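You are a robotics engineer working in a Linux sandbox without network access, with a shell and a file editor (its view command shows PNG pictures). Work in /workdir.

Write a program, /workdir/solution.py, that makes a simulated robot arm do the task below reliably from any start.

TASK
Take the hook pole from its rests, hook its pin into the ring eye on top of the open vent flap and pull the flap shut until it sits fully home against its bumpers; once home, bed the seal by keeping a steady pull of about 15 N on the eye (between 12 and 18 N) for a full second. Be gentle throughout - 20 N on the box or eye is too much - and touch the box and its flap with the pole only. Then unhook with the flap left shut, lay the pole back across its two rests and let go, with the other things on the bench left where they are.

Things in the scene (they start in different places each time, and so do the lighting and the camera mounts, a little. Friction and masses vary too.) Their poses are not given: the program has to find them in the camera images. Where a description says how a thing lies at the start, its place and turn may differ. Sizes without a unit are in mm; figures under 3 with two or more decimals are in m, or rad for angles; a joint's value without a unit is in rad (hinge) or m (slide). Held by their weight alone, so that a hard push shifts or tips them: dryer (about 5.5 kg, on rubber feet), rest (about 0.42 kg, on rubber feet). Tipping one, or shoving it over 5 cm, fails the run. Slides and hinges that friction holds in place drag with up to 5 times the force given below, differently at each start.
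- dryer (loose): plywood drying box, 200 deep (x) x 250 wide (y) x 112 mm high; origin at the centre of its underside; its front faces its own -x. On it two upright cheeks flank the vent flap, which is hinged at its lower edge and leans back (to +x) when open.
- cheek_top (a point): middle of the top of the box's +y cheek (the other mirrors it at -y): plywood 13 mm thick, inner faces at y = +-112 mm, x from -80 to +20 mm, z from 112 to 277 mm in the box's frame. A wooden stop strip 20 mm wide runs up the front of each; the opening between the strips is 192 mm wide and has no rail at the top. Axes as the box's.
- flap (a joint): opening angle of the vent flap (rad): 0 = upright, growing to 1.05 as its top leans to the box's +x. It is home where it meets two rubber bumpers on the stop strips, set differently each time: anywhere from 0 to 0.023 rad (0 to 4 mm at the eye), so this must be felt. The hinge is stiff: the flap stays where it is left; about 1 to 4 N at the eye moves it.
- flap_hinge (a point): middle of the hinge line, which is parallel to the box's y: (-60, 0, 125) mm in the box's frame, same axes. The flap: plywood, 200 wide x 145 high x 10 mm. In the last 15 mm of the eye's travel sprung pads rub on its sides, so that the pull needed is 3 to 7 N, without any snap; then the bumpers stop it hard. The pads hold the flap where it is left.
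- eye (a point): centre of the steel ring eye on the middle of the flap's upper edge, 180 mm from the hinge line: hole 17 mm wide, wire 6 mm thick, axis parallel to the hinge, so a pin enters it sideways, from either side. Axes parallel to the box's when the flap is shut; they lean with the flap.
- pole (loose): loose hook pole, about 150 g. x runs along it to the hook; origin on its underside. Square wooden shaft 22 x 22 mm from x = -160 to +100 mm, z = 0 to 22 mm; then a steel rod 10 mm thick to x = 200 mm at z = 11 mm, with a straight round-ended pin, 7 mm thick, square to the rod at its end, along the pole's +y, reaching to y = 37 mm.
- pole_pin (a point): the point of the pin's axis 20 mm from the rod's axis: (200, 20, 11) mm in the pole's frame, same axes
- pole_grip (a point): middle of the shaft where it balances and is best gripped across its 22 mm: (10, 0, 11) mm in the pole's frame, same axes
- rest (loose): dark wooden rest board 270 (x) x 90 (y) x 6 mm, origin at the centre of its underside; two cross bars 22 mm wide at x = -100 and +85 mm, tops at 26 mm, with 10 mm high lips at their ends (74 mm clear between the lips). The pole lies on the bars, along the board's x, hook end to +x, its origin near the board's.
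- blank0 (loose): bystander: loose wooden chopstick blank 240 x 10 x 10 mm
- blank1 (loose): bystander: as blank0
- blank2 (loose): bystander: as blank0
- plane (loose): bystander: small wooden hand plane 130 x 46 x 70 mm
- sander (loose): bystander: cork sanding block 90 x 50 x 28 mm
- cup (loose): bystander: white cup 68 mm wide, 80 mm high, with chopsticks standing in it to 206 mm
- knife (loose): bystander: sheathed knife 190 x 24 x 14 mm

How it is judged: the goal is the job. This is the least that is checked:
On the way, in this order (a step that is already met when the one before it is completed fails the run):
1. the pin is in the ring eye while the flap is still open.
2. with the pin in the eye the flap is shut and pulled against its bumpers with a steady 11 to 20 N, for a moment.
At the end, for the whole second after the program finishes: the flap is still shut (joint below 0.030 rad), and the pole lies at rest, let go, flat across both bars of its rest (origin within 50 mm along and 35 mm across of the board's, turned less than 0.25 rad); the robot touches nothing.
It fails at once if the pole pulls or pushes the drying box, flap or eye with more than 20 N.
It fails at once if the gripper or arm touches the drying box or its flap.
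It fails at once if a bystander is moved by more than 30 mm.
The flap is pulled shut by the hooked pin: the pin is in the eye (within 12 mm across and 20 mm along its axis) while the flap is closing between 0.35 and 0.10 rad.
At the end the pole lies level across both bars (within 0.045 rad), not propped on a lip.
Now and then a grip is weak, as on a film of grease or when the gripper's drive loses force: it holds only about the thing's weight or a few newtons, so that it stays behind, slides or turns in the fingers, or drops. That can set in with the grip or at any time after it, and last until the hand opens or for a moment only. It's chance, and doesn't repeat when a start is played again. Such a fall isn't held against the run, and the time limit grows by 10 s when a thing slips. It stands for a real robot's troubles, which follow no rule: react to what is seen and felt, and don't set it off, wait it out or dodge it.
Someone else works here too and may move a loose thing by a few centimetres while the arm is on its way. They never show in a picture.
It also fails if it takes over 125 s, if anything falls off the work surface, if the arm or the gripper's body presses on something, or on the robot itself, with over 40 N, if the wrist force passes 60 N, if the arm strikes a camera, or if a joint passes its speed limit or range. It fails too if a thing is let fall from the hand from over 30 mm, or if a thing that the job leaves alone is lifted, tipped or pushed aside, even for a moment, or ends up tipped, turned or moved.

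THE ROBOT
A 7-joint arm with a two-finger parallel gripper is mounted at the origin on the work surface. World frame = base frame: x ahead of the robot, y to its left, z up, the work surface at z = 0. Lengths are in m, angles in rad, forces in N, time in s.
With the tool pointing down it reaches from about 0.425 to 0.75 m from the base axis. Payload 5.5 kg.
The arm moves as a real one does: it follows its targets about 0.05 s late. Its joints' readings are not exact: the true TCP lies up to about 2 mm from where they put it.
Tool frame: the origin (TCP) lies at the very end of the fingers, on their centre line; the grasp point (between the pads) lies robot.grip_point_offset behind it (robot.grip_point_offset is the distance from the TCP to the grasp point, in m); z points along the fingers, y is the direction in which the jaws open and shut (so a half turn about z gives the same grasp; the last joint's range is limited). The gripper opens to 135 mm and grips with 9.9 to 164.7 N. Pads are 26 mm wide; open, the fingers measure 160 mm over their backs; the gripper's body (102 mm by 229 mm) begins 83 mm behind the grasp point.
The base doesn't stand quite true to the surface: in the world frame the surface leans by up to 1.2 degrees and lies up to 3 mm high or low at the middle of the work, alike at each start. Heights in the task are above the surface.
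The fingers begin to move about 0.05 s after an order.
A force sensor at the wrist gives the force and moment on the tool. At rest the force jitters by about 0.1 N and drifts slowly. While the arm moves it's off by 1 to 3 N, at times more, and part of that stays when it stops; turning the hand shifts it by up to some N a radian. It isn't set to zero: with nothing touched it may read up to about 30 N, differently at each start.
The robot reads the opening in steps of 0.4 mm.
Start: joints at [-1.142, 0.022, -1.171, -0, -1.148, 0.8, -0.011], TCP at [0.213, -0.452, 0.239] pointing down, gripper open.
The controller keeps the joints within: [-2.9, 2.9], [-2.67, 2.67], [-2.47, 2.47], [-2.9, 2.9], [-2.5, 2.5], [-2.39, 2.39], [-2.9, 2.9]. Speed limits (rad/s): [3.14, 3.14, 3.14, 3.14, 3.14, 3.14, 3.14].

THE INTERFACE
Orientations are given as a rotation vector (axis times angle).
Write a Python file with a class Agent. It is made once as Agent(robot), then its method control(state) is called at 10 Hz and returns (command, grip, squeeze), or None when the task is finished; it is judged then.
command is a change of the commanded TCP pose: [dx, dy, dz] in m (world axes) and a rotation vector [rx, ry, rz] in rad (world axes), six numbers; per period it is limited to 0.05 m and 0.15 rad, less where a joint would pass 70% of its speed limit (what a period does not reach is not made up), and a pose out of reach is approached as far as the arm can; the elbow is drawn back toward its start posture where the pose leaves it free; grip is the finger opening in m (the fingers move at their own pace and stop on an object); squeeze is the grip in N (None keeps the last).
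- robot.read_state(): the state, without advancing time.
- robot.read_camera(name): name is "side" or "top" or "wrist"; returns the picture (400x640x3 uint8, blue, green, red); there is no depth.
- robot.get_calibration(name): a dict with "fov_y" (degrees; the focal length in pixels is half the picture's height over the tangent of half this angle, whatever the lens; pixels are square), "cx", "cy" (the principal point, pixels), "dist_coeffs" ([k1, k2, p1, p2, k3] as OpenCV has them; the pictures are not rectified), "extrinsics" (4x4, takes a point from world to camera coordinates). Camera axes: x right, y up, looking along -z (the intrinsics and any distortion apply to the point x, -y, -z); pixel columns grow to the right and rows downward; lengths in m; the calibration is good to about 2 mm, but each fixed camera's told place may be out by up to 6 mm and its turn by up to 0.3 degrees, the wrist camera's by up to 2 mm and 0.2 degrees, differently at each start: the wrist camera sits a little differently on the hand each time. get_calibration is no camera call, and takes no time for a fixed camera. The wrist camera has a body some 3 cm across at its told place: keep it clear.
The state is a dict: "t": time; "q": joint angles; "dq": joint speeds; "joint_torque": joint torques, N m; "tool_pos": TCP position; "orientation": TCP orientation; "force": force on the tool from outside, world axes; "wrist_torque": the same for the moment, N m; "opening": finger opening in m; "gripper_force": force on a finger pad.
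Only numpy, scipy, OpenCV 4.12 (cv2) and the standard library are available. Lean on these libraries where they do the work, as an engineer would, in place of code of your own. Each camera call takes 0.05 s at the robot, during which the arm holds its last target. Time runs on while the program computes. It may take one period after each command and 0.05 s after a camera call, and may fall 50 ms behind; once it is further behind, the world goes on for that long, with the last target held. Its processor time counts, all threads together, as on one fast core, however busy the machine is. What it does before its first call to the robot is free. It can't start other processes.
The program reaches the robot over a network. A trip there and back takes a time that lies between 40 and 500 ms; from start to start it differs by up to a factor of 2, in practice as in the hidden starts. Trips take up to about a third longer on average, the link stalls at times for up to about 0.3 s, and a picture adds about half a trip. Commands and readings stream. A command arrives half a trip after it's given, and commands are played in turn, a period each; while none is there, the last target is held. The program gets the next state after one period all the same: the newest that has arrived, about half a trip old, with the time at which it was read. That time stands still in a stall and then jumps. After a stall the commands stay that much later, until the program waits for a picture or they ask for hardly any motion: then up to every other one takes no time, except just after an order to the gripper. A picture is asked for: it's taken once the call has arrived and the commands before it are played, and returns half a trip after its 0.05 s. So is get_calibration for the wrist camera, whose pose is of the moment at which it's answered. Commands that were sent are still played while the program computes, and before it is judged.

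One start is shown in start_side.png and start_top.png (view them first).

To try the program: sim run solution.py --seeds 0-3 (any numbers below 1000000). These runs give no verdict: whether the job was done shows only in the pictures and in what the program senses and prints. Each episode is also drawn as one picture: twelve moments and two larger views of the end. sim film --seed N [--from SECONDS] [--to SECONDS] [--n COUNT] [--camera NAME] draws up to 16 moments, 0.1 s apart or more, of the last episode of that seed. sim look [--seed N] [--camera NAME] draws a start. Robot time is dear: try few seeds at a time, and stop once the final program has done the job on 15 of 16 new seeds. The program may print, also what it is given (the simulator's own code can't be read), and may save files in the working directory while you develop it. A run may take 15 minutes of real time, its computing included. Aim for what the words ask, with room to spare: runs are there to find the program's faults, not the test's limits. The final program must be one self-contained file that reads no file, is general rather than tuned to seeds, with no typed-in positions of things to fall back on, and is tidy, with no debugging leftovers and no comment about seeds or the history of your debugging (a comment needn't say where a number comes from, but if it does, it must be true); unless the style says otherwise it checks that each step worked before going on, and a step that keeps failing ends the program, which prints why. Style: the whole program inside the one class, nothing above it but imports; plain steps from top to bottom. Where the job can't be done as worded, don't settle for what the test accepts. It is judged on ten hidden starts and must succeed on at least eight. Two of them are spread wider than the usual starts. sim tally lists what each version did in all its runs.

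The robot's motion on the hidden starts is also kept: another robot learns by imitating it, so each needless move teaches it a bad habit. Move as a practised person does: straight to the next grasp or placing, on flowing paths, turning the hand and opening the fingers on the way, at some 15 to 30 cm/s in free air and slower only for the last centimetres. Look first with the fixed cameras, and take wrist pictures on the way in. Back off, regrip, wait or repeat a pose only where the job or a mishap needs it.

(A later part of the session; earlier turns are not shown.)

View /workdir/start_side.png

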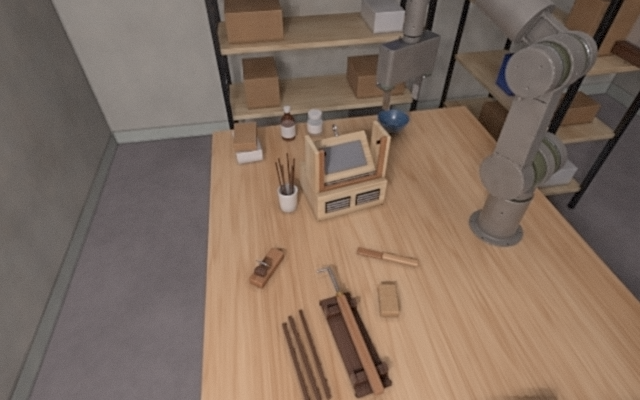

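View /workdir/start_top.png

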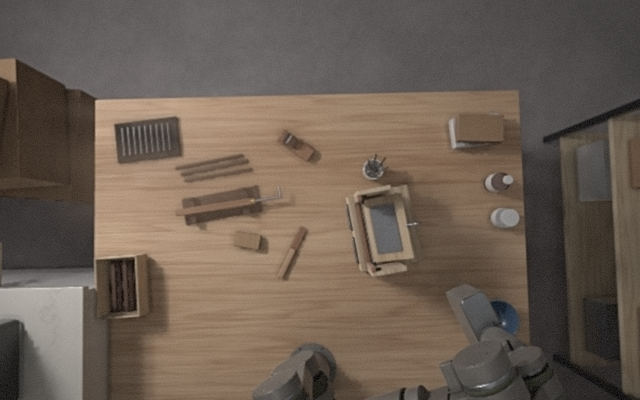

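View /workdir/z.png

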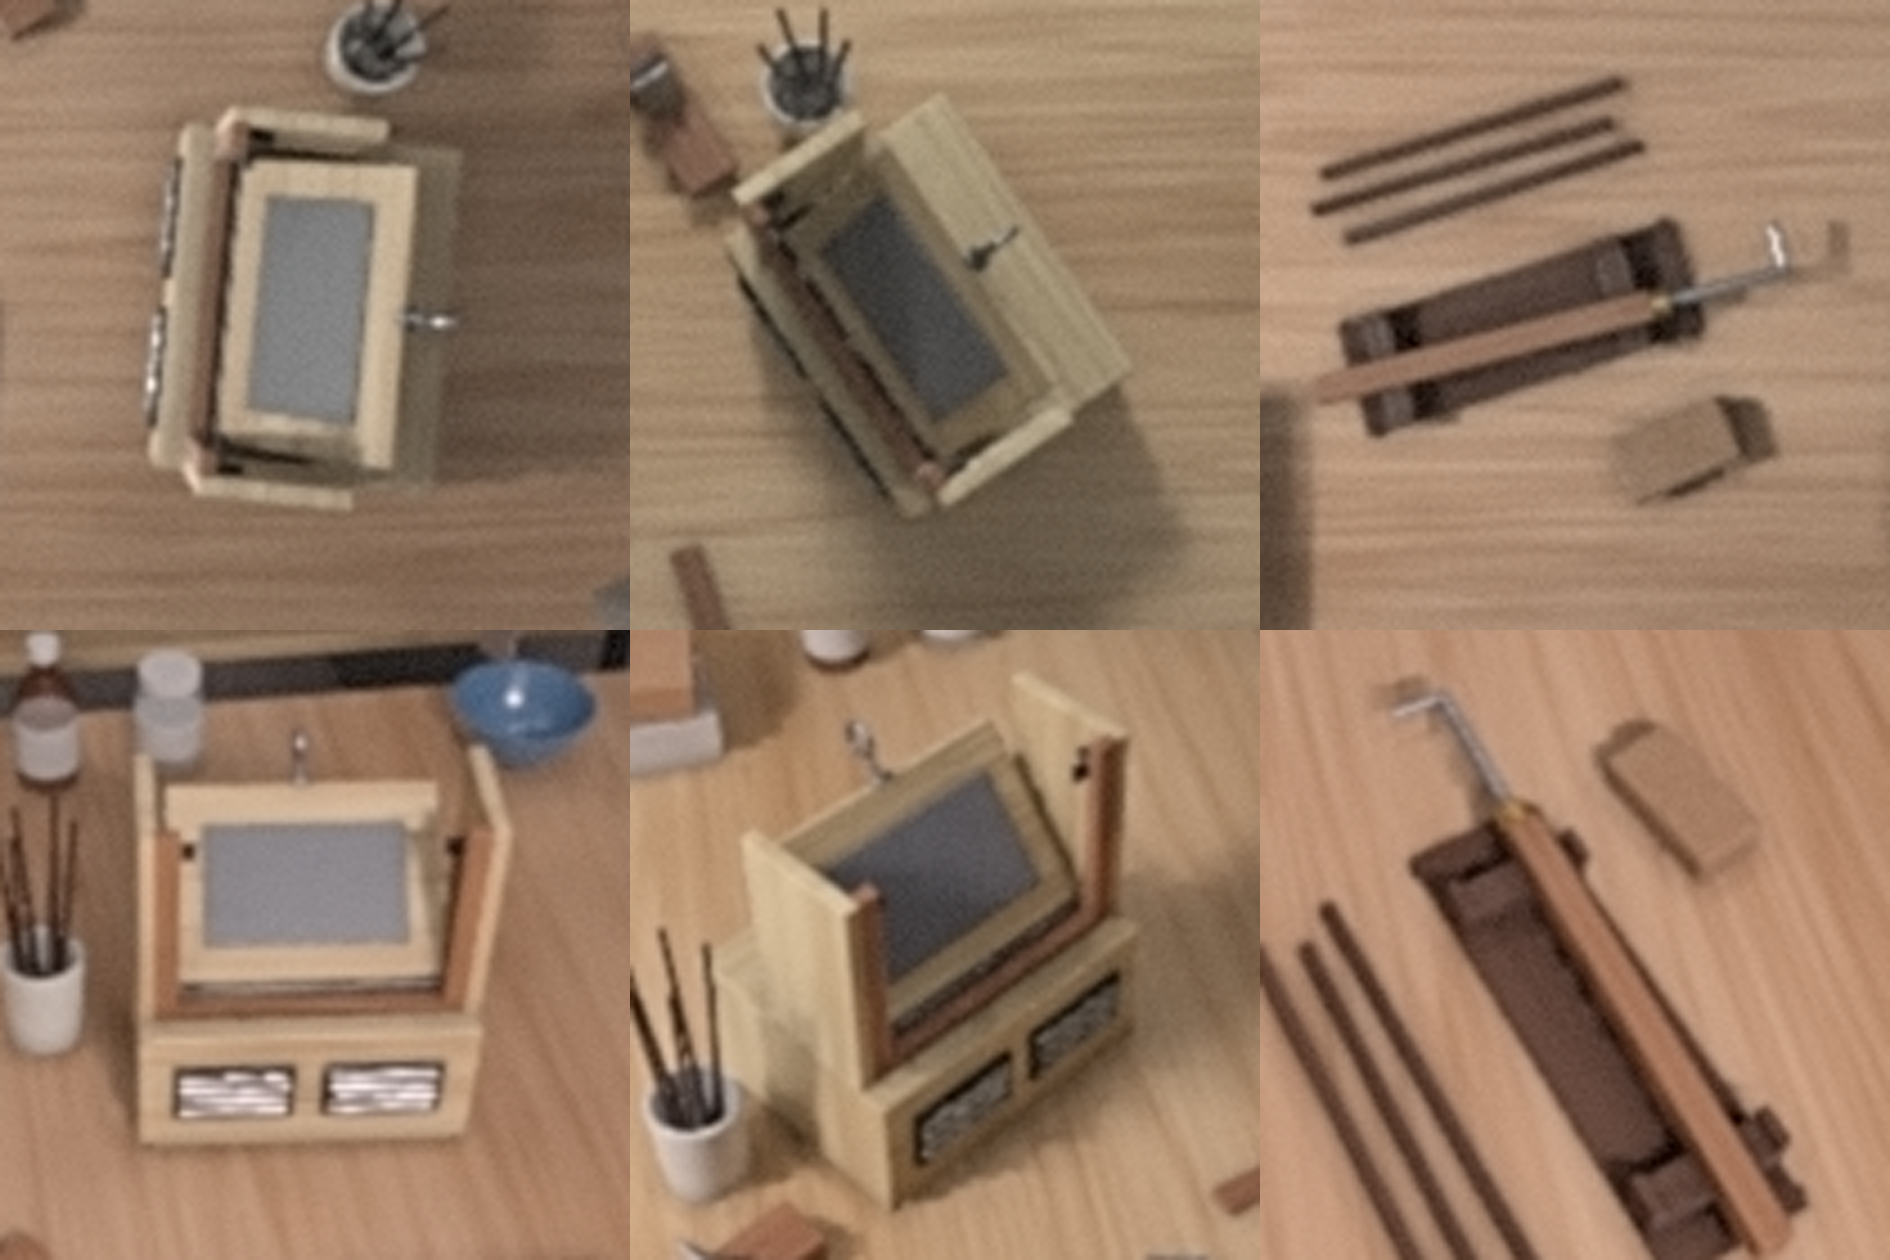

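```bash
cd /workdir; cat > util.py <<'E'
import numpy as np, cv2, pickle
from scipy.spatial.transform import Rotation as R
def back(cal,uv,z):
    f=200/np.tan(np.radians(cal['fov_y']/2));K=np.array([[f,0,cal['cx']],[0,f,cal['cy']],[0,0,1]])
    n=cv2.undistortPoints(np.array([[uv]],float),K,np.array(cal['dist_coeffs']))[0,0]
    T=np.linalg.inv(cal['extrinsics']);d=T[:3,:3]@[n[0],-n[1],-1];return T[:3,3]+d*(z-T[2,3])/d[2]
E
python3 -c "
from util import *
d=pickle.load(open('data/s0.pkl','rb'));c=d['top'][1]
print(back(c,(150+60/4.5,170+388/4.5),.048),back(c,(150+525/4.5,170+265/4.5),.04))
for p in [(232,115),(385,130),(195,485),(350,500)]: print(back(c,(305+p[0]/4.5,170+p[1]/4.5),.277))
print(back(c,(305+440/4.5,170+322/4.5),.23))
"
```

```text
[0.41459431 0.47141463 0.048     ] [0.5042298  0.12247538 0.04      ]
[ 0.60004536 -0.16928546  0.277     ]
[ 0.58962074 -0.26697857  0.277     ]
[ 0.36500413 -0.1431281   0.277     ]
[ 0.35497333 -0.2411938   0.277     ]
[ 0.46521996 -0.30757524  0.23      ]
```

```bash
cd /workdir; mkdir -p ex; cat > explore.py <<'E'
import numpy as np, cv2, pickle
from scipy.spatial.transform import Rotation as R
def ori(yaw,tilt):
    return R.from_euler('z',yaw,degrees=True)*R.from_euler('y',-tilt,degrees=True)*R.from_euler('x',180,degrees=True)
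class Agent:
    def __init__(s, robot):
        s.r=robot; s.log=[]; s.pics=[]; s.g=s.run(); s.grip=.06; s.sq=100
        s.st=robot.read_state(); s.p=s.st['tool_pos'].copy(); s.R=R.from_rotvec(s.st['orientation'])
    def move(s,p,Rr,v=.25,w=.9):
        p=np.array(p,float)+Rr.apply([0,0,.0115]);p0=s.p.copy();R0=s.R;rv=(Rr*R0.inv()).as_rotvec()
        n=int(np.ceil(15*max(np.linalg.norm(p-p0)/v,np.linalg.norm(rv)/w,.3)))
        for i in range(1,n+1):
            u=i/n;u=u*u*(3-2*u);pp=p0+(p-p0)*u;RR=R.from_rotvec(rv*u)*R0
            c=np.r_[pp-s.p,(RR*s.R.inv()).as_rotvec()];s.p=pp;s.R=RR
            yield c
    def wait(s,n):
        for _ in range(n): yield np.zeros(6)
    def pic(s,names=('wrist',)):
        yield from s.wait(2)
        for n in names:
            im=s.r.read_camera(n);st=s.r.read_state();s.pics.append((n,im,s.r.get_calibration(n),st))
        print(len(s.pics)-1,round(st['t'],2),np.round(st['q'],2),np.round((st['tool_pos']-s.p)*1e3,1),np.round(np.degrees((R.from_rotvec(st['orientation'])*s.R.inv()).as_rotvec()),2),np.round(st['force'],1),st['opening'],st['gripper_force'])
    def run(s):
        yield from s.pic(('top','side','wrist'))
        yield from s.move([.36,-.36,.38],ori(160,0))
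        yield from s.move([.50,0,.40],ori(240,15));yield from s.pic()
        G=np.array([.457,.307,.037]);O=ori(-75.6,35);zz=O.apply([0,0,1])
        yield from s.move(G-.2*zz,O);yield from s.pic()
        yield from s.move(G+[0,0,.1],O);yield from s.pic()
        yield from s.move(G-.06*zz,O);yield from s.pic()
        yield from s.move(G,O,.1);yield from s.pic()
        s.grip=0;yield from s.wait(10);yield from s.pic()
        yield from s.move(G+[0,0,.1],O);yield from s.pic()
        E=np.array([.465,-.308,.246]);B=R.from_euler('z',-96,degrees=True)
        def at(off,al):
            P=B*R.from_euler('y',al,degrees=True)
            return E+B.apply(off)-P.apply([.19,.02,0]),ori(-96,35-al)
        yield from s.move([.46,.2,.33],ori(-85,35));yield from s.pic()
        yield from s.move(*at([-.12,-.04,.10],10));yield from s.pic()
        yield from s.move(*at([-.05,-.04,.05],25));yield from s.pic()
        yield from s.move(*at([0,-.04,0.0],25));yield from s.pic(('top','side','wrist'))
        yield from s.move(*at([0,-.07,0.01],35));yield from s.pic()
        yield from s.move(*at([-.133,-.0,.06],0));yield from s.pic(('top','side','wrist'))
        yield from s.move([.46,.2,.33],ori(-85,35))
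        yield from s.move(G+[0,0,.06],O);yield from s.pic()
        yield from s.move(G,O,.1)
        s.grip=.06;yield from s.wait(8)
        yield from s.move(G+[0,0,.12],O);yield from s.pic()
        yield from s.move([.62,.36,.12],ori(-120,35));yield from s.pic()
        yield from s.move([.36,.1,.33],ori(-60,35));yield from s.pic()
        yield from s.move([.34,.0,.33],ori(-120,35));yield from s.pic()
    def control(s,st):
        s.st=st
        c=next(s.g,None)
        s.log.append((st,s.p.copy(),s.R.as_rotvec(),s.grip))
        if c is None:
            pickle.dump((s.log,s.pics),open('/workdir/ex/e0.pkl','wb'));return None
        return c,s.grip,s.sq
E
sim run explore.py --seeds 0; python3 -c "
from util import *
L,P=pickle.load(open('ex/e0.pkl','rb'))
im=[cv2.putText(p[1].copy(),str(i),(5,390),0,1,(0,255,0),2) for i,p in enumerate(P)][3:]
while len(im)%3: im.append(im[0]*0)
cv2.imwrite('a.png',np.vstack([np.hstack(im[i:i+3]) for i in range(0,9,3)]))
cv2.imwrite('b.png',np.vstack([np.hstack(im[i:i+3]) for i in range(9,21,3)]))"
```

View /workdir/a.png

View /workdir/b.png

```text
seed 0: ran (44.71 s)
  peaks (forces smoothed over 0.04 s; joint_speed as a share of its limit): {'wrist_N': 5.29, 'joint_speed': 0.71}
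  printed:
    2 1.1 [-1.14  0.02 -1.17  0.   -1.15  0.8  -0.01] [-0.  0. -0.] [0. 0. 0.] [  4.1   7.7 -12.9] 0.059943 0.0
    3 5.68 [ 0.21  0.31 -0.62 -0.28 -1.    1.37 -1.03] [ 0.2 -0.1  0.7] [ 0.07 -0.05  0.03] [  2.9   6.4 -12.7] 0.059943 0.0
    4 9.23 [ 1.1   0.76 -0.61 -0.49 -0.81  1.38 -0.93] [ 0.  -0.4  0.7] [ 0.07  0.   -0.  ] [  3.1   5.7 -12.4] 0.059943 0.0
    5 10.78 [ 0.99  0.53 -1.03 -0.48 -0.95  1.03 -0.94] [0.5 0.3 1. ] [ 0.01 -0.06  0.05] [  3.3   6.4 -11.7] 0.059943 0.0
    6 12.01 [ 1.02  0.62 -1.   -0.45 -0.92  1.01 -0.87] [0.7 1.1 0.4] [ 0.25 -0.03  0.07] [  3.9   5.8 -12.8] 0.059943 0.0
    7 13.65 [ 0.99  0.6  -1.12 -0.45 -0.94  0.89 -0.86] [-0.3 -1.1  0.2] [ 0.03  0.06 -0.03] [  2.9   6.1 -12.5] 0.059943 0.0
    8 15.41 [ 0.99  0.61 -1.12 -0.45 -0.95  0.88 -0.86] [ 0.3 -0.8  0.5] [ 0.09  0.   -0.1 ] [  3.2   5.7 -13.6] 0.021489 99.94311690330505
    9 16.73 [ 0.99  0.54 -1.   -0.48 -1.    1.   -0.94] [0.5 0.1 1.2] [ 0.14 -0.04  0.01] [  3.7   6.3 -14.3] 0.021489 99.94373917579651
    10 18.93 [ 0.87  0.4  -0.79 -0.58 -1.07  1.24 -1.11] [ 0.1 -0.5  1.5] [ 0.11 -0.03 -0.03] [  3.5   6.  -14. ] 0.021489 99.94358539581299
    11 20.94 [ 0.47  0.07 -0.96 -0.49 -1.2   1.1  -1.29] [-0.  -0.8  0.8] [ 0.07 -0.04 -0.06] [  3.2   6.3 -14.1] 0.021489 99.94275212287903
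    12 22.15 [ 0.02 -0.05 -0.99 -0.21 -1.22  1.   -1.57] [-0.4  0.9 -0.7] [0.2  0.15 0.08] [  2.9   6.3 -14. ] 0.021489 99.94308114051819
    15 24.06 [-0.1  -0.11 -1.14 -0.2  -1.23  0.87 -1.66] [ 0.1 -0.5  0.7] [ 0.07 -0.03 -0.02] [  3.1   6.1 -14.4] 0.021489 99.94382500648499
    16 25.43 [-0.37 -0.11 -1.03  0.   -1.25  0.97 -1.83] [0.4 0.1 1.3] [ 0.09 -0.29  0.01] [  3.4   6.2 -14.2] 0.021489 99.9432098865509
    19 28.09 [ 0.56  0.22 -1.04 -0.59 -1.16  1.04 -1.18] [ 0.1 -0.3  0.4] [0.07 0.01 0.  ] [  3.2   6.3 -13.9] 0.021489 99.94367837905884
    20 31.82 [ 0.99  0.56 -1.06 -0.47 -0.97  0.95 -0.91] [0.4 0.  0.1] [ 0.11 -0.01  0.04] [  3.4   6.1 -13.5] 0.021489 99.94305968284607
    21 35.2 [ 1.    0.53 -0.97 -0.49 -1.01  1.02 -0.96] [ 0.3 -0.2  1. ] [ 0.1  -0.01 -0.01] [  3.5   6.1 -12.8] 0.059943 0.0
    22 37.23 [ 0.67  1.37 -0.01 -0.34  0.02  2.28 -0.61] [-45.1 -24.4  -2.9] [ 0.88 -1.05  4.9 ] [  3.1   6.3 -12.1] 0.059943 0.0
    23 40.6 [ 1.17 -0.52 -1.66 -0.64 -1.25  0.98 -1.35] [-46.3 -27.1  -5.9] [1.08 0.41 4.67] [  3.8   6.6 -12.3] 0.059943 0.0
    24 43.14 [ 0.56 -0.13 -1.32 -0.48 -1.32  1.09 -0.86] [-46.6 -26.1  -4.1] [ 0.77 -0.69  4.61] [  3.    6.7 -12.2] 0.059943 0.0
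seed 0 drawn, picture: /workdir/pics/film_11_0.png
1 run
```

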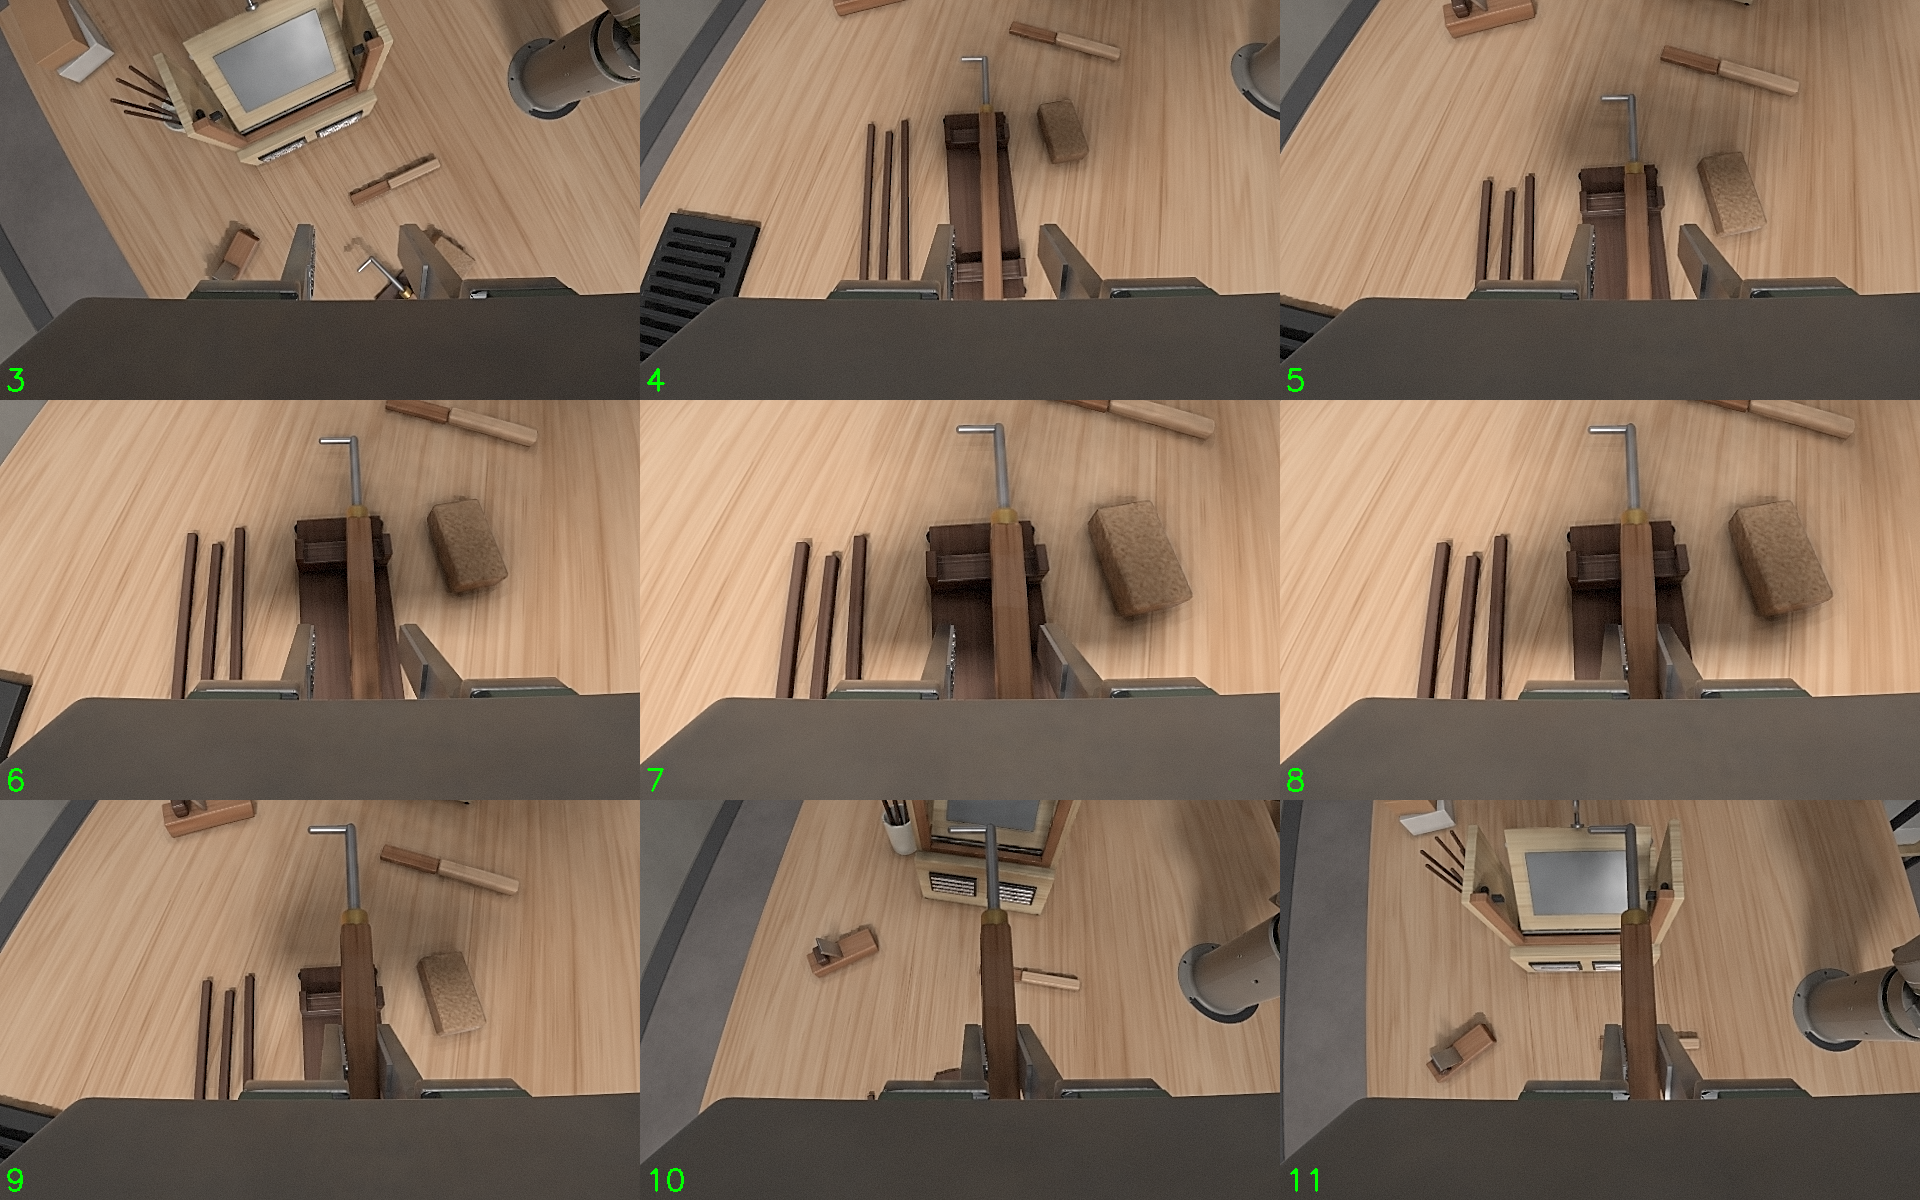

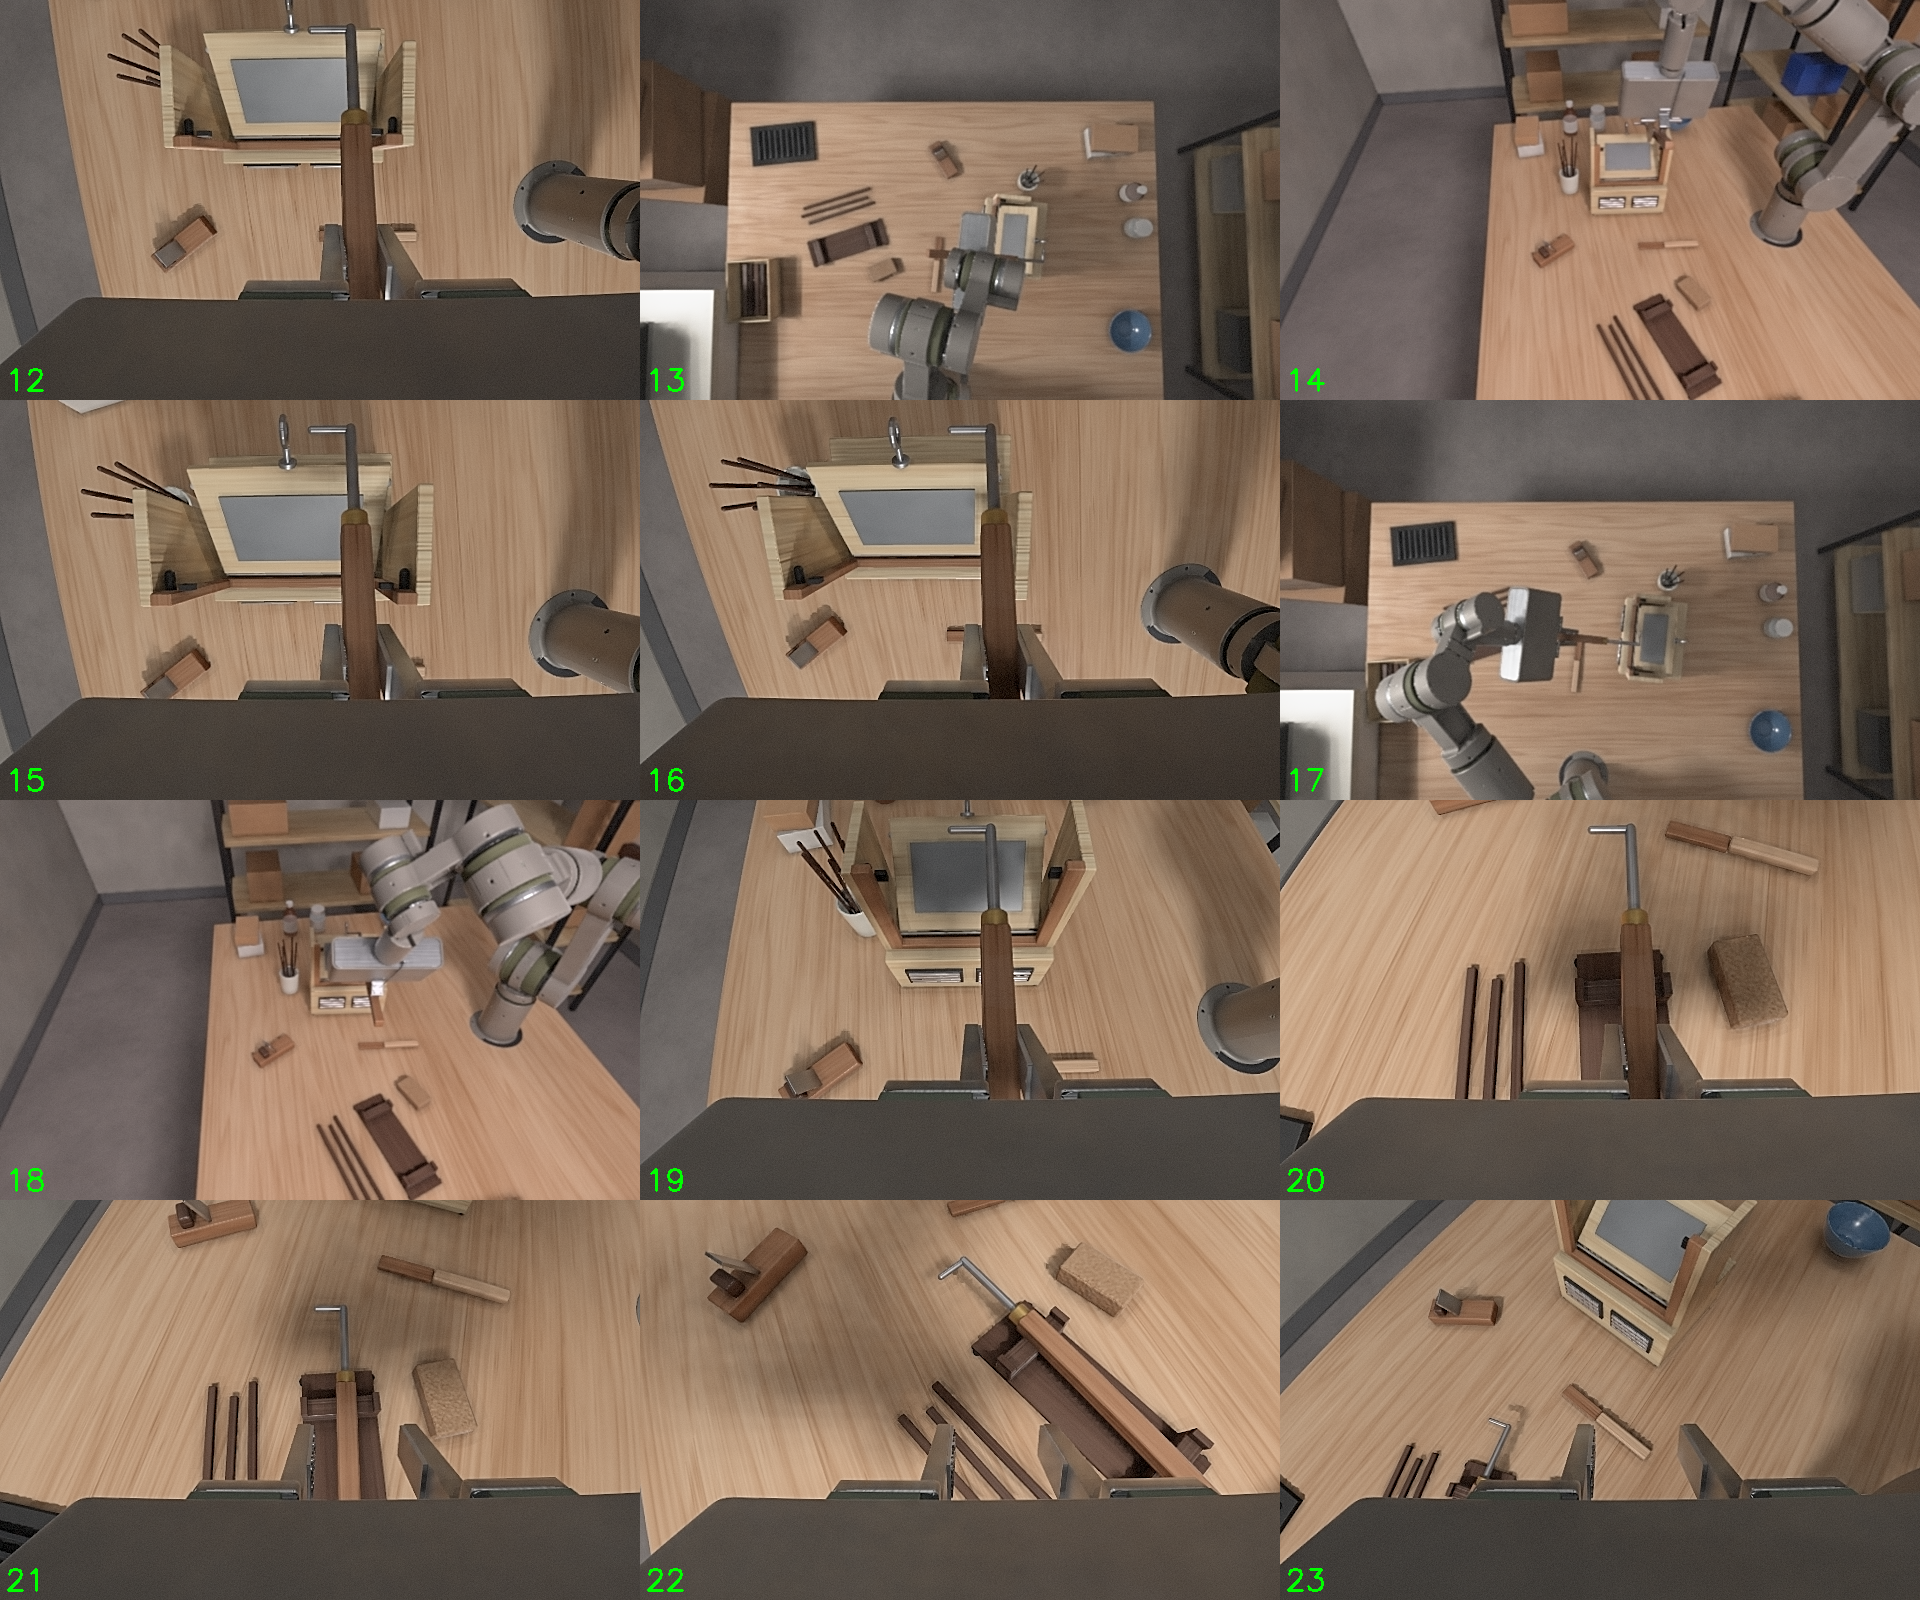

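```bash
cd /workdir; cat > kin.py <<'E'
from util import *
from scipy.optimize import least_squares
L,P=pickle.load(open('ex/e0.pkl','rb'))
Q=np.array([l[0]['q'] for l in L]);X=np.array([l[0]['tool_pos'] for l in L]);O=R.from_rotvec([l[0]['orientation'] for l in L])
def fk(a,Q):
    w=a[:21].reshape(7,3);w=w/np.linalg.norm(w,axis=1)[:,None];c=a[21:42].reshape(7,3)
    p=np.tile(a[42:45],(len(Q),1));r=R.from_rotvec(np.tile(a[45:48],(len(Q),1)))
    for j in range(6,-1,-1):
        e=R.from_rotvec(Q[:,j:j+1]*w[j]);p=e.apply(p-c[j])+c[j];r=e*r
    return p,r
def res(a):
    p,r=fk(a,Q[::3]);return np.r_[(p-X[::3]).ravel(),.3*(r*O[::3].inv()).as_rotvec().ravel(),1e-5*a[21:42],1e-2*(np.linalg.norm(a[:21].reshape(7,3),axis=1)-1)]
rng=np.random.default_rng(0);best=None
for t in range(25):
    a=rng.normal(size=48)*.5;a[:3]=[0,0,1]
    s=least_squares(res,a,max_nfev=60)
    if best is None or s.cost<best.cost:best=s
    if s.cost<1e-5:break
a=best.x;print(best.cost);np.set_printoptions(precision=4,suppress=True);print(np.c_[a[:21].reshape(7,3),a[21:42].reshape(7,3)],a[42:45],R.from_rotvec(a[45:]).as_matrix());np.save('kin.npy',a)
E
python3 kin.py; python3 -c "import matplotlib; print(matplotlib.__version__)"; python3 -c "
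from util import *
L,P=pickle.load(open('ex/e0.pkl','rb'))
np.set_printoptions(precision=2,suppress=True,linewidth=200)
for l in L[:60]+L[105:200]: s=l[0];print(round(s['t'],2),(s['tool_pos']-l[1])*1e3,s['force'],s['wrist_torque'],round(s['opening'],4),round(s['gripper_force'],1),np.abs(s['dq']).max().round(2))
"
```

```text
1.3971996543774187e-10
[[ 0.     -0.      1.      0.     -0.     -0.    ]
 [ 0.      1.     -0.     -0.      0.      0.2785]
 [-0.     -1.      0.     -0.      0.      0.5923]
 [ 0.      0.      1.     -0.      0.0212  0.    ]
 [-0.     -1.      0.     -0.      0.      1.017 ]
 [ 0.      1.     -0.     -0.      0.      1.1537]
 [-0.      0.      1.     -0.      0.0057  0.    ]] [-0.      0.0057  1.5687] [[ 1.  0. -0.]
 [-0.  1.  0.]
 [ 0. -0.  1.]]
0.0 [0. 0. 0.] [  4.12   7.68 -12.85] [ 0.28 -0.26 -0.07] 0.1353 0.0 0.0
0.0 [0. 0. 0.] [  4.12   7.68 -12.85] [ 0.28 -0.26 -0.07] 0.1353 0.0 0.0
0.11 [-2.15 -1.34 -1.91] [  4.08   7.75 -12.81] [ 0.28 -0.26 -0.07] 0.1353 0.0 0.0
1.43 [-8.16 -5.09 -7.23] [  4.14   7.79 -12.84] [ 0.29 -0.26 -0.06] 0.0599 0.0 0.0
1.5 [-17.39 -10.87 -15.42] [  4.08   7.69 -12.87] [ 0.28 -0.27 -0.07] 0.0599 0.0 0.0
1.62 [-28.55 -17.94 -25.87] [  3.61   7.77 -13.5 ] [ 0.26 -0.19 -0.08] 0.0599 0.0 0.1
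1.71 [-38.07 -25.35 -34.86] [  3.91   7.4  -13.53] [ 0.23 -0.23 -0.07] 0.0599 0.0 0.19
1.8 [-46.38 -30.95 -41.57] [  3.14   7.52 -13.88] [ 0.26 -0.21 -0.07] 0.0599 0.0 0.28
1.9 [-51.07 -34.88 -44.66] [  4.34   6.78 -13.19] [ 0.22 -0.26 -0.06] 0.0599 0.0 0.35
2.01 [-52.82 -35.94 -45.16] [  3.73   7.41 -13.09] [ 0.31 -0.2  -0.06] 0.0599 0.0 0.41
2.12 [-52.32 -35.19 -44.55] [  3.09   7.38 -12.63] [ 0.31 -0.22 -0.05] 0.0599 0.0 0.44
2.18 [-56.24 -36.75 -47.8 ] [  2.9    7.71 -13.33] [ 0.3  -0.22 -0.06] 0.0599 0.0 0.46
2.29 [-52.23 -31.79 -43.61] [  3.72   8.48 -12.96] [ 0.36 -0.19 -0.04] 0.0599 0.0 0.46
2.38 [-47.44 -28.48 -39.2 ] [  2.99   7.5  -13.59] [ 0.34 -0.21 -0.04] 0.0599 0.0 0.45
2.52 [-34.06 -20.23 -27.28] [  2.55   7.21 -13.13] [ 0.31 -0.18 -0.04] 0.0599 0.0 0.42
2.62 [-23.65 -13.64 -17.93] [  3.48   7.32 -13.12] [ 0.35 -0.19 -0.02] 0.0599 0.0 0.38
2.71 [-15.52  -9.91 -10.13] [  3.36   8.08 -13.53] [ 0.36 -0.2  -0.01] 0.0599 0.0 0.32
2.82 [-8.92 -9.91 -2.95] [  3.45   7.86 -12.73] [ 0.36 -0.18 -0.02] 0.0599 0.0 0.21
2.92 [ -7.68 -16.08  -0.38] [  3.9    7.62 -13.18] [ 0.36 -0.19 -0.02] 0.0599 0.0 0.07
3.02 [-10.28 -25.95  -0.45] [  3.17   7.07 -12.94] [ 0.34 -0.18 -0.02] 0.0599 0.0 0.05
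3.11 [-13.38 -37.09  -1.21] [  3.21   7.52 -13.05] [ 0.29 -0.12 -0.02] 0.0599 0.0 0.12
3.19 [-15.54 -48.58  -2.11] [  2.83   6.73 -12.89] [ 0.31 -0.14 -0.02] 0.0599 0.0 0.2
3.33 [-16.78 -56.33  -2.66] [  3.65   6.39 -13.26] [ 0.31 -0.18 -0.02] 0.0599 0.0 0.31
3.42 [-20.2  -62.9   -3.07] [  2.56   7.07 -12.71] [ 0.35 -0.18 -0.02] 0.0599 0.0 0.38
3.52 [-23.05 -69.81  -3.43] [  3.25   7.6  -13.61] [ 0.35 -0.19 -0.02] 0.0599 0.0 0.45
3.62 [-24.87 -74.67  -3.69] [  2.59   6.65 -13.91] [ 0.35 -0.21 -0.01] 0.0599 0.0 0.51
3.7 [-27.55 -81.55  -4.09] [  2.76   6.65 -12.78] [ 0.37 -0.22 -0.01] 0.0599 0.0 0.56
3.83 [-26.63 -79.18  -3.97] [  3.69   7.   -12.77] [ 0.42 -0.25  0.  ] 0.0599 0.0 0.61
3.92 [-28.05 -82.19  -4.4 ] [  3.21   7.27 -14.08] [ 0.44 -0.27 -0.  ] 0.0599 0.0 0.64
4.03 [-28.64 -80.1   -4.51] [  2.82   7.79 -13.01] [ 0.47 -0.32  0.01] 0.0599 0.0 0.66
4.09 [-32.65 -86.16  -4.67] [  2.96   6.74 -12.6 ] [ 0.49 -0.29  0.01] 0.0599 0.0 0.66
4.22 [-31.85 -76.03  -4.03] [  2.88   6.06 -12.59] [ 0.53 -0.28  0.01] 0.0599 0.0 0.66
4.33 [-31.08 -73.1   -3.85] [  2.01   6.9  -12.81] [ 0.55 -0.32  0.01] 0.0599 0.0 0.64
4.41 [-30.87 -72.7   -3.77] [  2.08   7.74 -12.82] [ 0.59 -0.33  0.02] 0.0599 0.0 0.61
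4.5 [-29.55 -69.16  -3.54] [  2.85   6.79 -13.34] [ 0.61 -0.33  0.03] 0.0599 0.0 0.57
4.62 [-25.16 -57.84  -2.84] [  3.44   6.13 -12.9 ] [ 0.63 -0.33  0.04] 0.0599 0.0 0.51
4.72 [-22.89 -51.93  -2.48] [  2.69   6.3  -12.65] [ 0.67 -0.34  0.04] 0.0599 0.0 0.46
4.83 [-19.01 -41.95  -1.89] [  3.18   6.63 -13.44] [ 0.7  -0.33  0.04] 0.0599 0.0 0.4
4.92 [-15.27 -32.31  -1.32] [  3.24   6.98 -12.59] [ 0.74 -0.33  0.04] 0.0599 0.0 0.34
5.03 [-10.99 -21.54  -0.66] [  2.97   6.55 -12.92] [ 0.73 -0.3   0.04] 0.0599 0.0 0.27
5.12 [ -6.58 -12.45  -0.07] [  2.42   6.69 -13.11] [ 0.76 -0.31  0.04] 0.0599 0.0 0.2
5.22 [-2.75 -4.87  0.31] [  3.51   6.23 -12.57] [ 0.77 -0.33  0.04] 0.0599 0.0 0.12
5.32 [-0.66 -2.82  1.18] [  3.38   6.88 -13.45] [ 0.8  -0.33  0.05] 0.0599 0.0 0.05
5.99 [ 1.17 -6.18  3.56] [  2.87   6.61 -12.97] [ 0.75 -0.29  0.05] 0.0599 0.0 0.0
6.1 [  2.36 -13.39   6.99] [  2.85   6.57 -12.76] [ 0.76 -0.29  0.05] 0.0599 0.0 0.0
6.19 [  3.97 -22.19  11.62] [  3.01   5.68 -12.75] [ 0.69 -0.31  0.06] 0.0599 0.0 0.04
6.3 [  4.72 -30.34  15.01] [  2.08   7.42 -13.22] [ 0.91 -0.26  0.03] 0.0599 0.0 0.11
6.39 [  6.88 -40.41  18.94] [  3.3    5.46 -12.48] [ 0.69 -0.33  0.07] 0.0599 0.0 0.19
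6.46 [  9.59 -51.06  23.96] [  3.26   5.53 -12.58] [ 0.69 -0.34  0.07] 0.0599 0.0 0.25
6.57 [ 10.04 -57.57  27.33] [  2.14   5.22 -12.64] [ 0.74 -0.26  0.05] 0.0599 0.0 0.32
6.68 [ 10.56 -61.67  29.62] [  3.8    6.02 -12.1 ] [ 0.8  -0.26  0.06] 0.0599 0.0 0.38
6.79 [ 11.2  -65.63  31.58] [  2.72   5.79 -12.58] [ 0.83 -0.24  0.06] 0.0599 0.0 0.42
6.9 [ 11.65 -68.51  32.99] [  2.64   5.95 -10.88] [ 0.85 -0.23  0.07] 0.0599 0.0 0.46
7.0 [ 12.13 -71.94  34.96] [  3.03   6.21 -12.65] [ 0.91 -0.22  0.07] 0.0599 0.0 0.49
7.08 [ 12.88 -77.96  39.3 ] [  3.27   6.26 -12.47] [ 0.94 -0.19  0.08] 0.0599 0.0 0.51
7.2 [ 12.26 -76.72  41.18] [  2.95   6.39 -12.08] [ 0.97 -0.17  0.09] 0.0599 0.0 0.52
7.28 [ 12.56 -83.47  44.43] [  3.27   5.76 -12.79] [ 1.   -0.16  0.1 ] 0.0599 0.0 0.52
7.4 [  9.94 -79.38  41.98] [  2.84   6.12 -11.67] [ 1.03 -0.09  0.08] 0.0599 0.0 0.51
7.47 [ 11.19 -86.21  45.27] [  2.9    6.7  -12.69] [ 1.08 -0.09  0.1 ] 0.0599 0.0 0.5
7.59 [ 10.38 -79.41  41.65] [  3.3    6.18 -12.66] [ 1.12 -0.05  0.1 ] 0.0599 0.0 0.47
14.32 [-0.49 -1.57  0.14] [  2.53   6.   -12.38] [1.35 0.41 0.09] 0.0234 0.2 0.01
14.43 [-0.12 -1.07  0.52] [  3.07   5.97 -13.89] [1.55 0.37 0.13] 0.0215 99.9 0.02
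14.53 [ 0.22 -0.62  1.1 ] [  3.36   5.86 -13.58] [1.53 0.37 0.13] 0.0215 99.9 0.01
14.63 [ 0.41 -0.35  1.5 ] [  3.19   5.61 -13.96] [1.53 0.38 0.13] 0.0215 99.9 0.01
14.74 [ 0.57 -0.17  1.82] [  3.22   5.81 -14.13] [1.53 0.38 0.13] 0.0215 99.9 0.01
14.82 [ 0.65 -0.07  2.01] [  3.23   5.93 -13.97] [1.53 0.38 0.13] 0.0215 99.9 0.01
14.92 [ 0.72 -0.01  2.09] [  3.55   6.07 -13.91] [1.57 0.36 0.15] 0.0215 99.9 0.02
15.04 [ 0.48 -0.41 -6.16] [  3.06   5.89 -14.06] [1.54 0.38 0.12] 0.0215 99.9 0.01
15.65 [  0.31  -0.77 -25.45] [  3.24   5.65 -13.83] [1.53 0.37 0.13] 0.0215 99.9 0.0
15.79 [  0.13  -0.5  -49.53] [  3.3    6.05 -14.01] [1.55 0.38 0.13] 0.0215 99.9 0.01
15.88 [  0.22   0.24 -72.44] [  3.12   5.98 -14.11] [1.55 0.39 0.13] 0.0215 99.9 0.07
15.97 [  0.07   1.56 -83.27] [  4.05   6.95 -17.09] [1.77 0.36 0.2 ] 0.0215 99.9 0.21
16.08 [ -0.69   0.83 -65.33] [  4.1    5.96 -14.52] [1.57 0.39 0.13] 0.0215 99.9 0.32
16.19 [  0.41   0.63 -35.83] [  4.33   5.85 -13.85] [1.52 0.33 0.16] 0.0215 99.9 0.31
16.29 [  0.65   0.49 -13.46] [  3.82   5.36 -13.38] [1.5  0.35 0.14] 0.0215 99.9 0.24
16.38 [ 0.67  1.83 -4.47] [  3.16   5.67 -12.8 ] [1.45 0.33 0.14] 0.0215 99.9 0.1
17.02 [ 0.37  6.03 -9.47] [  3.78   6.27 -14.16] [1.54 0.37 0.14] 0.0215 99.9 0.0
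17.1 [  0.25  12.75 -21.57] [  3.79   6.31 -14.1 ] [1.54 0.37 0.15] 0.0215 99.9 0.0
17.22 [ -0.35  20.81 -36.61] [  4.6    7.13 -14.86] [1.69 0.28 0.23] 0.0215 99.9 0.03
17.32 [ -2.95  27.67 -49.53] [  2.38   6.26 -14.55] [1.6  0.45 0.09] 0.0215 99.9 0.09
17.42 [ -2.95  32.96 -58.97] [  2.9    6.4  -15.33] [1.61 0.38 0.14] 0.0215 99.9 0.15
17.52 [ -1.91  37.53 -66.78] [  3.62   7.43 -16.13] [1.69 0.35 0.15] 0.0215 99.9 0.16
17.6 [ -1.61  41.02 -73.25] [  3.16   6.88 -15.53] [1.62 0.34 0.14] 0.0215 99.9 0.19
17.72 [ -0.95  39.28 -70.35] [  2.36   6.93 -14.09] [1.59 0.28 0.15] 0.0215 99.9 0.22
17.82 [ -0.62  36.9  -66.25] [  3.79   6.17 -13.77] [1.58 0.26 0.14] 0.0215 99.9 0.25
17.93 [ -0.47  33.94 -61.04] [  3.52   6.69 -13.47] [1.57 0.23 0.13] 0.0215 99.9 0.26
18.02 [ -0.34  29.42 -52.99] [  3.05   5.98 -14.11] [1.57 0.2  0.14] 0.0215 99.9 0.27
18.09 [ -0.31  26.69 -48.1 ] [  2.7    5.59 -13.09] [1.53 0.2  0.12] 0.0215 99.9 0.27
18.22 [ -0.11  16.37 -29.56] [  2.64   4.91 -13.74] [1.54 0.18 0.12] 0.0215 99.9 0.24
18.32 [ -0.05   8.6  -15.71] [  3.4    5.71 -13.42] [1.53 0.15 0.13] 0.0215 99.9 0.2
18.38 [-0.25  4.8  -9.22] [  3.67   5.87 -11.95] [1.46 0.13 0.12] 0.0215 99.9 0.17
18.52 [-0.66  2.43 -1.02] [  3.22   5.64 -13.03] [1.51 0.12 0.12] 0.0215 99.9 0.06
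19.2 [ 1.84 12.11 -1.5 ] [  3.53   5.87 -13.97] [1.6  0.14 0.12] 0.0215 99.9 0.0
19.29 [ 3.56 26.04 -4.92] [  3.64   6.2  -14.76] [1.67 0.12 0.14] 0.0215 99.9 0.01
19.4 [ 5.55 40.8  -7.75] [  2.63   5.22 -13.57] [1.47 0.2  0.06] 0.0215 99.9 0.07
19.48 [  7.26  54.67 -10.71] [  3.04   6.93 -13.81] [1.66 0.12 0.13] 0.0215 99.9 0.21
19.6 [  8.25  61.97 -13.09] [  3.68   7.08 -14.33] [1.62 0.1  0.13] 0.0215 99.9 0.32
19.7 [  8.66  67.91 -14.84] [  3.69   4.33 -15.21] [1.47 0.05 0.14] 0.0215 99.9 0.35
19.8 [  9.76  75.28 -16.87] [  3.44   8.01 -14.73] [1.7  0.01 0.15] 0.0215 99.9 0.37
19.9 [  9.52  74.67 -16.85] [  2.37   5.85 -13.61] [1.49 0.03 0.11] 0.0215 99.9 0.41
20.0 [  8.85  69.88 -15.53] [  3.55   6.6  -14.2 ] [1.45 0.01 0.11] 0.0215 99.9 0.45
20.07 [  8.43  67.01 -14.77] [  3.66   6.51 -14.47] [ 1.42 -0.01  0.1 ] 0.0215 99.9 0.47
20.19 [  6.35  51.07 -10.81] [  3.14   5.96 -13.24] [ 1.35 -0.04  0.1 ] 0.0215 99.9 0.47
20.27 [ 4.64 38.02 -7.56] [  3.43   5.01 -13.86] [ 1.28 -0.05  0.09] 0.0215 99.9 0.43
20.38 [ 2.3  19.97 -3.07] [  3.4    5.57 -13.7 ] [ 1.24 -0.07  0.09] 0.0215 99.9 0.36
20.5 [0.52 5.97 0.34] [  2.75   5.54 -13.79] [ 1.21 -0.07  0.09] 0.0215 99.9 0.24
20.59 [0.83 8.86 1.73] [  3.47   5.8  -13.8 ] [ 1.19 -0.09  0.09] 0.0215 99.9 0.1
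21.23 [ 3.13 28.05  2.05] [  3.39   6.32 -13.94] [ 1.27 -0.1   0.09] 0.0215 99.9 0.0
21.31 [ 5.69 52.22  3.11] [  3.13   6.39 -14.09] [ 1.27 -0.11  0.1 ] 0.0215 99.9 0.0
21.42 [ 7.79 68.71  3.17] [  3.95   7.47 -14.02] [ 1.31 -0.17  0.12] 0.0215 99.9 0.35
21.53 [ 7.13 61.32  2.39] [  2.77   6.8  -14.12] [ 1.16 -0.15  0.1 ] 0.0215 99.9 0.97
21.62 [ 4.82 40.8   1.67] [  3.91   6.3  -14.17] [ 0.97 -0.1   0.09] 0.0215 99.9 1.33
21.74 [ 1.85 15.7   0.78] [  3.57   6.87 -14.23] [ 0.82 -0.08  0.09] 0.0215 99.9 1.23
21.81 [ 1.29 12.22  5.29] [  3.4    5.67 -14.08] [ 0.64 -0.05  0.09] 0.0215 99.9 0.64
22.54 [ 1.41 18.37 17.07] [  3.19   6.13 -14.03] [ 0.66 -0.05  0.07] 0.0215 99.9 0.0
22.67 [ 2.89 32.61 31.97] [  3.06   5.99 -14.11] [ 0.64 -0.05  0.07] 0.0215 99.9 0.02
22.73 [ 4.54 43.82 44.63] [  2.5    7.26 -12.76] [0.78 0.02 0.06] 0.0215 99.9 0.11
22.84 [ 6.43 39.33 43.31] [  4.03   7.44 -13.05] [ 0.74 -0.07  0.09] 0.0215 99.9 0.38
22.96 [ 4.59 21.31 27.84] [  2.48   6.58 -14.4 ] [ 0.69 -0.03  0.08] 0.0215 99.9 0.46
23.04 [ 2.98  8.46 16.45] [  2.58   5.2  -14.05] [ 0.6  -0.01  0.07] 0.0215 99.9 0.38
23.15 [ 4.97 -0.16  1.74] [  3.2    5.92 -14.93] [ 0.62 -0.03  0.08] 0.0215 99.9 0.17
24.49 [ 11.14   3.44 -12.93] [  3.26   6.11 -14.29] [ 0.65 -0.05  0.08] 0.0215 99.9 0.0
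24.55 [ 20.42   6.8  -24.33] [  3.29   6.02 -14.4 ] [ 0.65 -0.04  0.07] 0.0215 99.9 0.0
24.68 [ 26.68   7.94 -34.4 ] [  2.14   6.15 -15.35] [0.64 0.06 0.05] 0.0215 99.9 0.25
24.77 [ 26.38   6.53 -33.89] [  3.43   5.61 -15.44] [ 0.53 -0.13  0.09] 0.0215 99.9 0.63
24.88 [ 18.48   4.29 -24.19] [  3.93   6.53 -15.42] [ 0.45 -0.12  0.07] 0.0215 99.9 0.75
24.99 [  9.69   1.51 -12.98] [  3.33   5.79 -14.98] [ 0.39 -0.06  0.06] 0.0215 99.9 0.68
25.09 [ 2.06 -2.6  -2.94] [  2.95   7.07 -14.09] [0.34 0.05 0.07] 0.0215 99.9 0.34
25.74 [ -6.08 -11.16   4.79] [  3.3    6.26 -14.05] [0.22 0.   0.06] 0.0215 99.9 0.01
25.78 [-13.19 -23.7    9.44] [  3.27   6.29 -14.03] [0.22 0.01 0.06] 0.0215 99.9 0.0
25.78 [-22.09 -39.41  15.3 ] [  3.27   6.29 -14.03] [0.22 0.01 0.06] 0.0215 99.9 0.0
26.02 [-31.71 -55.13  22.17] [  2.95   5.88 -13.7 ] [0.21 0.01 0.07] 0.0215 99.9 0.02
26.12 [-41.71 -71.07  28.3 ] [  2.16   3.97 -12.28] [0.08 0.16 0.07] 0.0215 99.9 0.49
26.24 [-46.65 -78.57  29.51] [  2.29   5.32 -13.44] [ 0.3  -0.02  0.07] 0.0215 99.9 0.97
26.33 [-50.92 -84.41  31.5 ] [  3.36   4.77 -14.65] [ 0.4  -0.02  0.06] 0.0215 99.9 1.2
26.43 [-52.82 -84.01  33.64] [  2.33   4.41 -13.09] [0.56 0.06 0.05] 0.0215 99.9 1.3
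26.55 [-47.44 -76.26  31.4 ] [  2.88   5.68 -14.1 ] [ 0.76 -0.03  0.06] 0.0215 99.9 1.26
26.64 [-38.86 -67.59  28.06] [  4.52   6.5  -12.87] [ 0.91 -0.29  0.15] 0.0215 99.9 1.12
26.74 [-30.06 -52.45  20.31] [  2.48   5.42 -14.6 ] [ 1.17 -0.08  0.08] 0.0215 99.9 0.92
26.83 [-22.38 -36.99  12.7 ] [  1.97   6.38 -14.99] [ 1.37 -0.14  0.1 ] 0.0215 99.9 0.72
26.92 [-15.12 -24.26   7.72] [  3.45   8.06 -15.02] [ 1.61 -0.17  0.1 ] 0.0215 99.9 0.57
26.92 [-14.77 -27.89   7.25] [  3.45   8.06 -15.02] [ 1.61 -0.17  0.1 ] 0.0215 99.9 0.57
28.38 [  1.52 -14.33  -1.18] [  2.95   6.33 -13.87] [ 1.63 -0.13  0.09] 0.0215 99.9 0.0
28.42 [  2.97 -29.51  -3.15] [  2.83   6.47 -13.77] [ 1.63 -0.13  0.09] 0.0215 99.9 0.0
28.42 [  4.78 -48.53  -5.63] [  2.83   6.47 -13.77] [ 1.63 -0.13  0.09] 0.0215 99.9 0.0
28.66 [  6.66 -67.04  -7.82] [  3.44   7.07 -13.55] [ 1.69 -0.13  0.09] 0.0215 99.9 0.02
28.78 [  8.86 -89.65 -10.75] [  3.61   5.92 -13.87] [ 1.57 -0.16  0.11] 0.0215 99.9 0.01
28.87 [  10.47 -107.59  -12.88] [  2.73   5.55 -13.81] [ 1.55 -0.14  0.1 ] 0.0215 99.9 0.19
28.98 [  11.36 -115.1   -13.44] [  4.07   6.67 -13.77] [ 1.6  -0.11  0.11] 0.0215 99.9 0.29
29.07 [  11.84 -116.54  -13.25] [  3.89   5.81 -13.73] [ 1.61 -0.1   0.12] 0.0215 99.9 0.35
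29.18 [  11.4  -109.51  -11.95] [  3.64   5.43 -14.17] [ 1.62 -0.06  0.13] 0.0215 99.9 0.38
29.26 [  10.93 -102.91  -10.86] [  3.03   5.79 -13.63] [ 1.62 -0.03  0.13] 0.0215 99.9 0.39
29.36 [  9.26 -83.75  -8.2 ] [  3.12   5.6  -13.58] [1.62 0.02 0.13] 0.0215 99.9 0.37
29.48 [  6.86 -58.97  -2.21] [  3.72   6.45 -14.14] [1.62 0.04 0.13] 0.0215 99.9 0.34
29.57 [  4.94 -42.14   7.65] [  2.74   6.37 -14.3 ] [1.63 0.09 0.12] 0.0215 99.9 0.31
Traceback (most recent call last):
  File "<string>", line 1, in <module>
    import matplotlib; print(matplotlib.__version__)
    ^^^^^^^^^^^^^^^^^
ModuleNotFoundError: No module named 'matplotlib'
```

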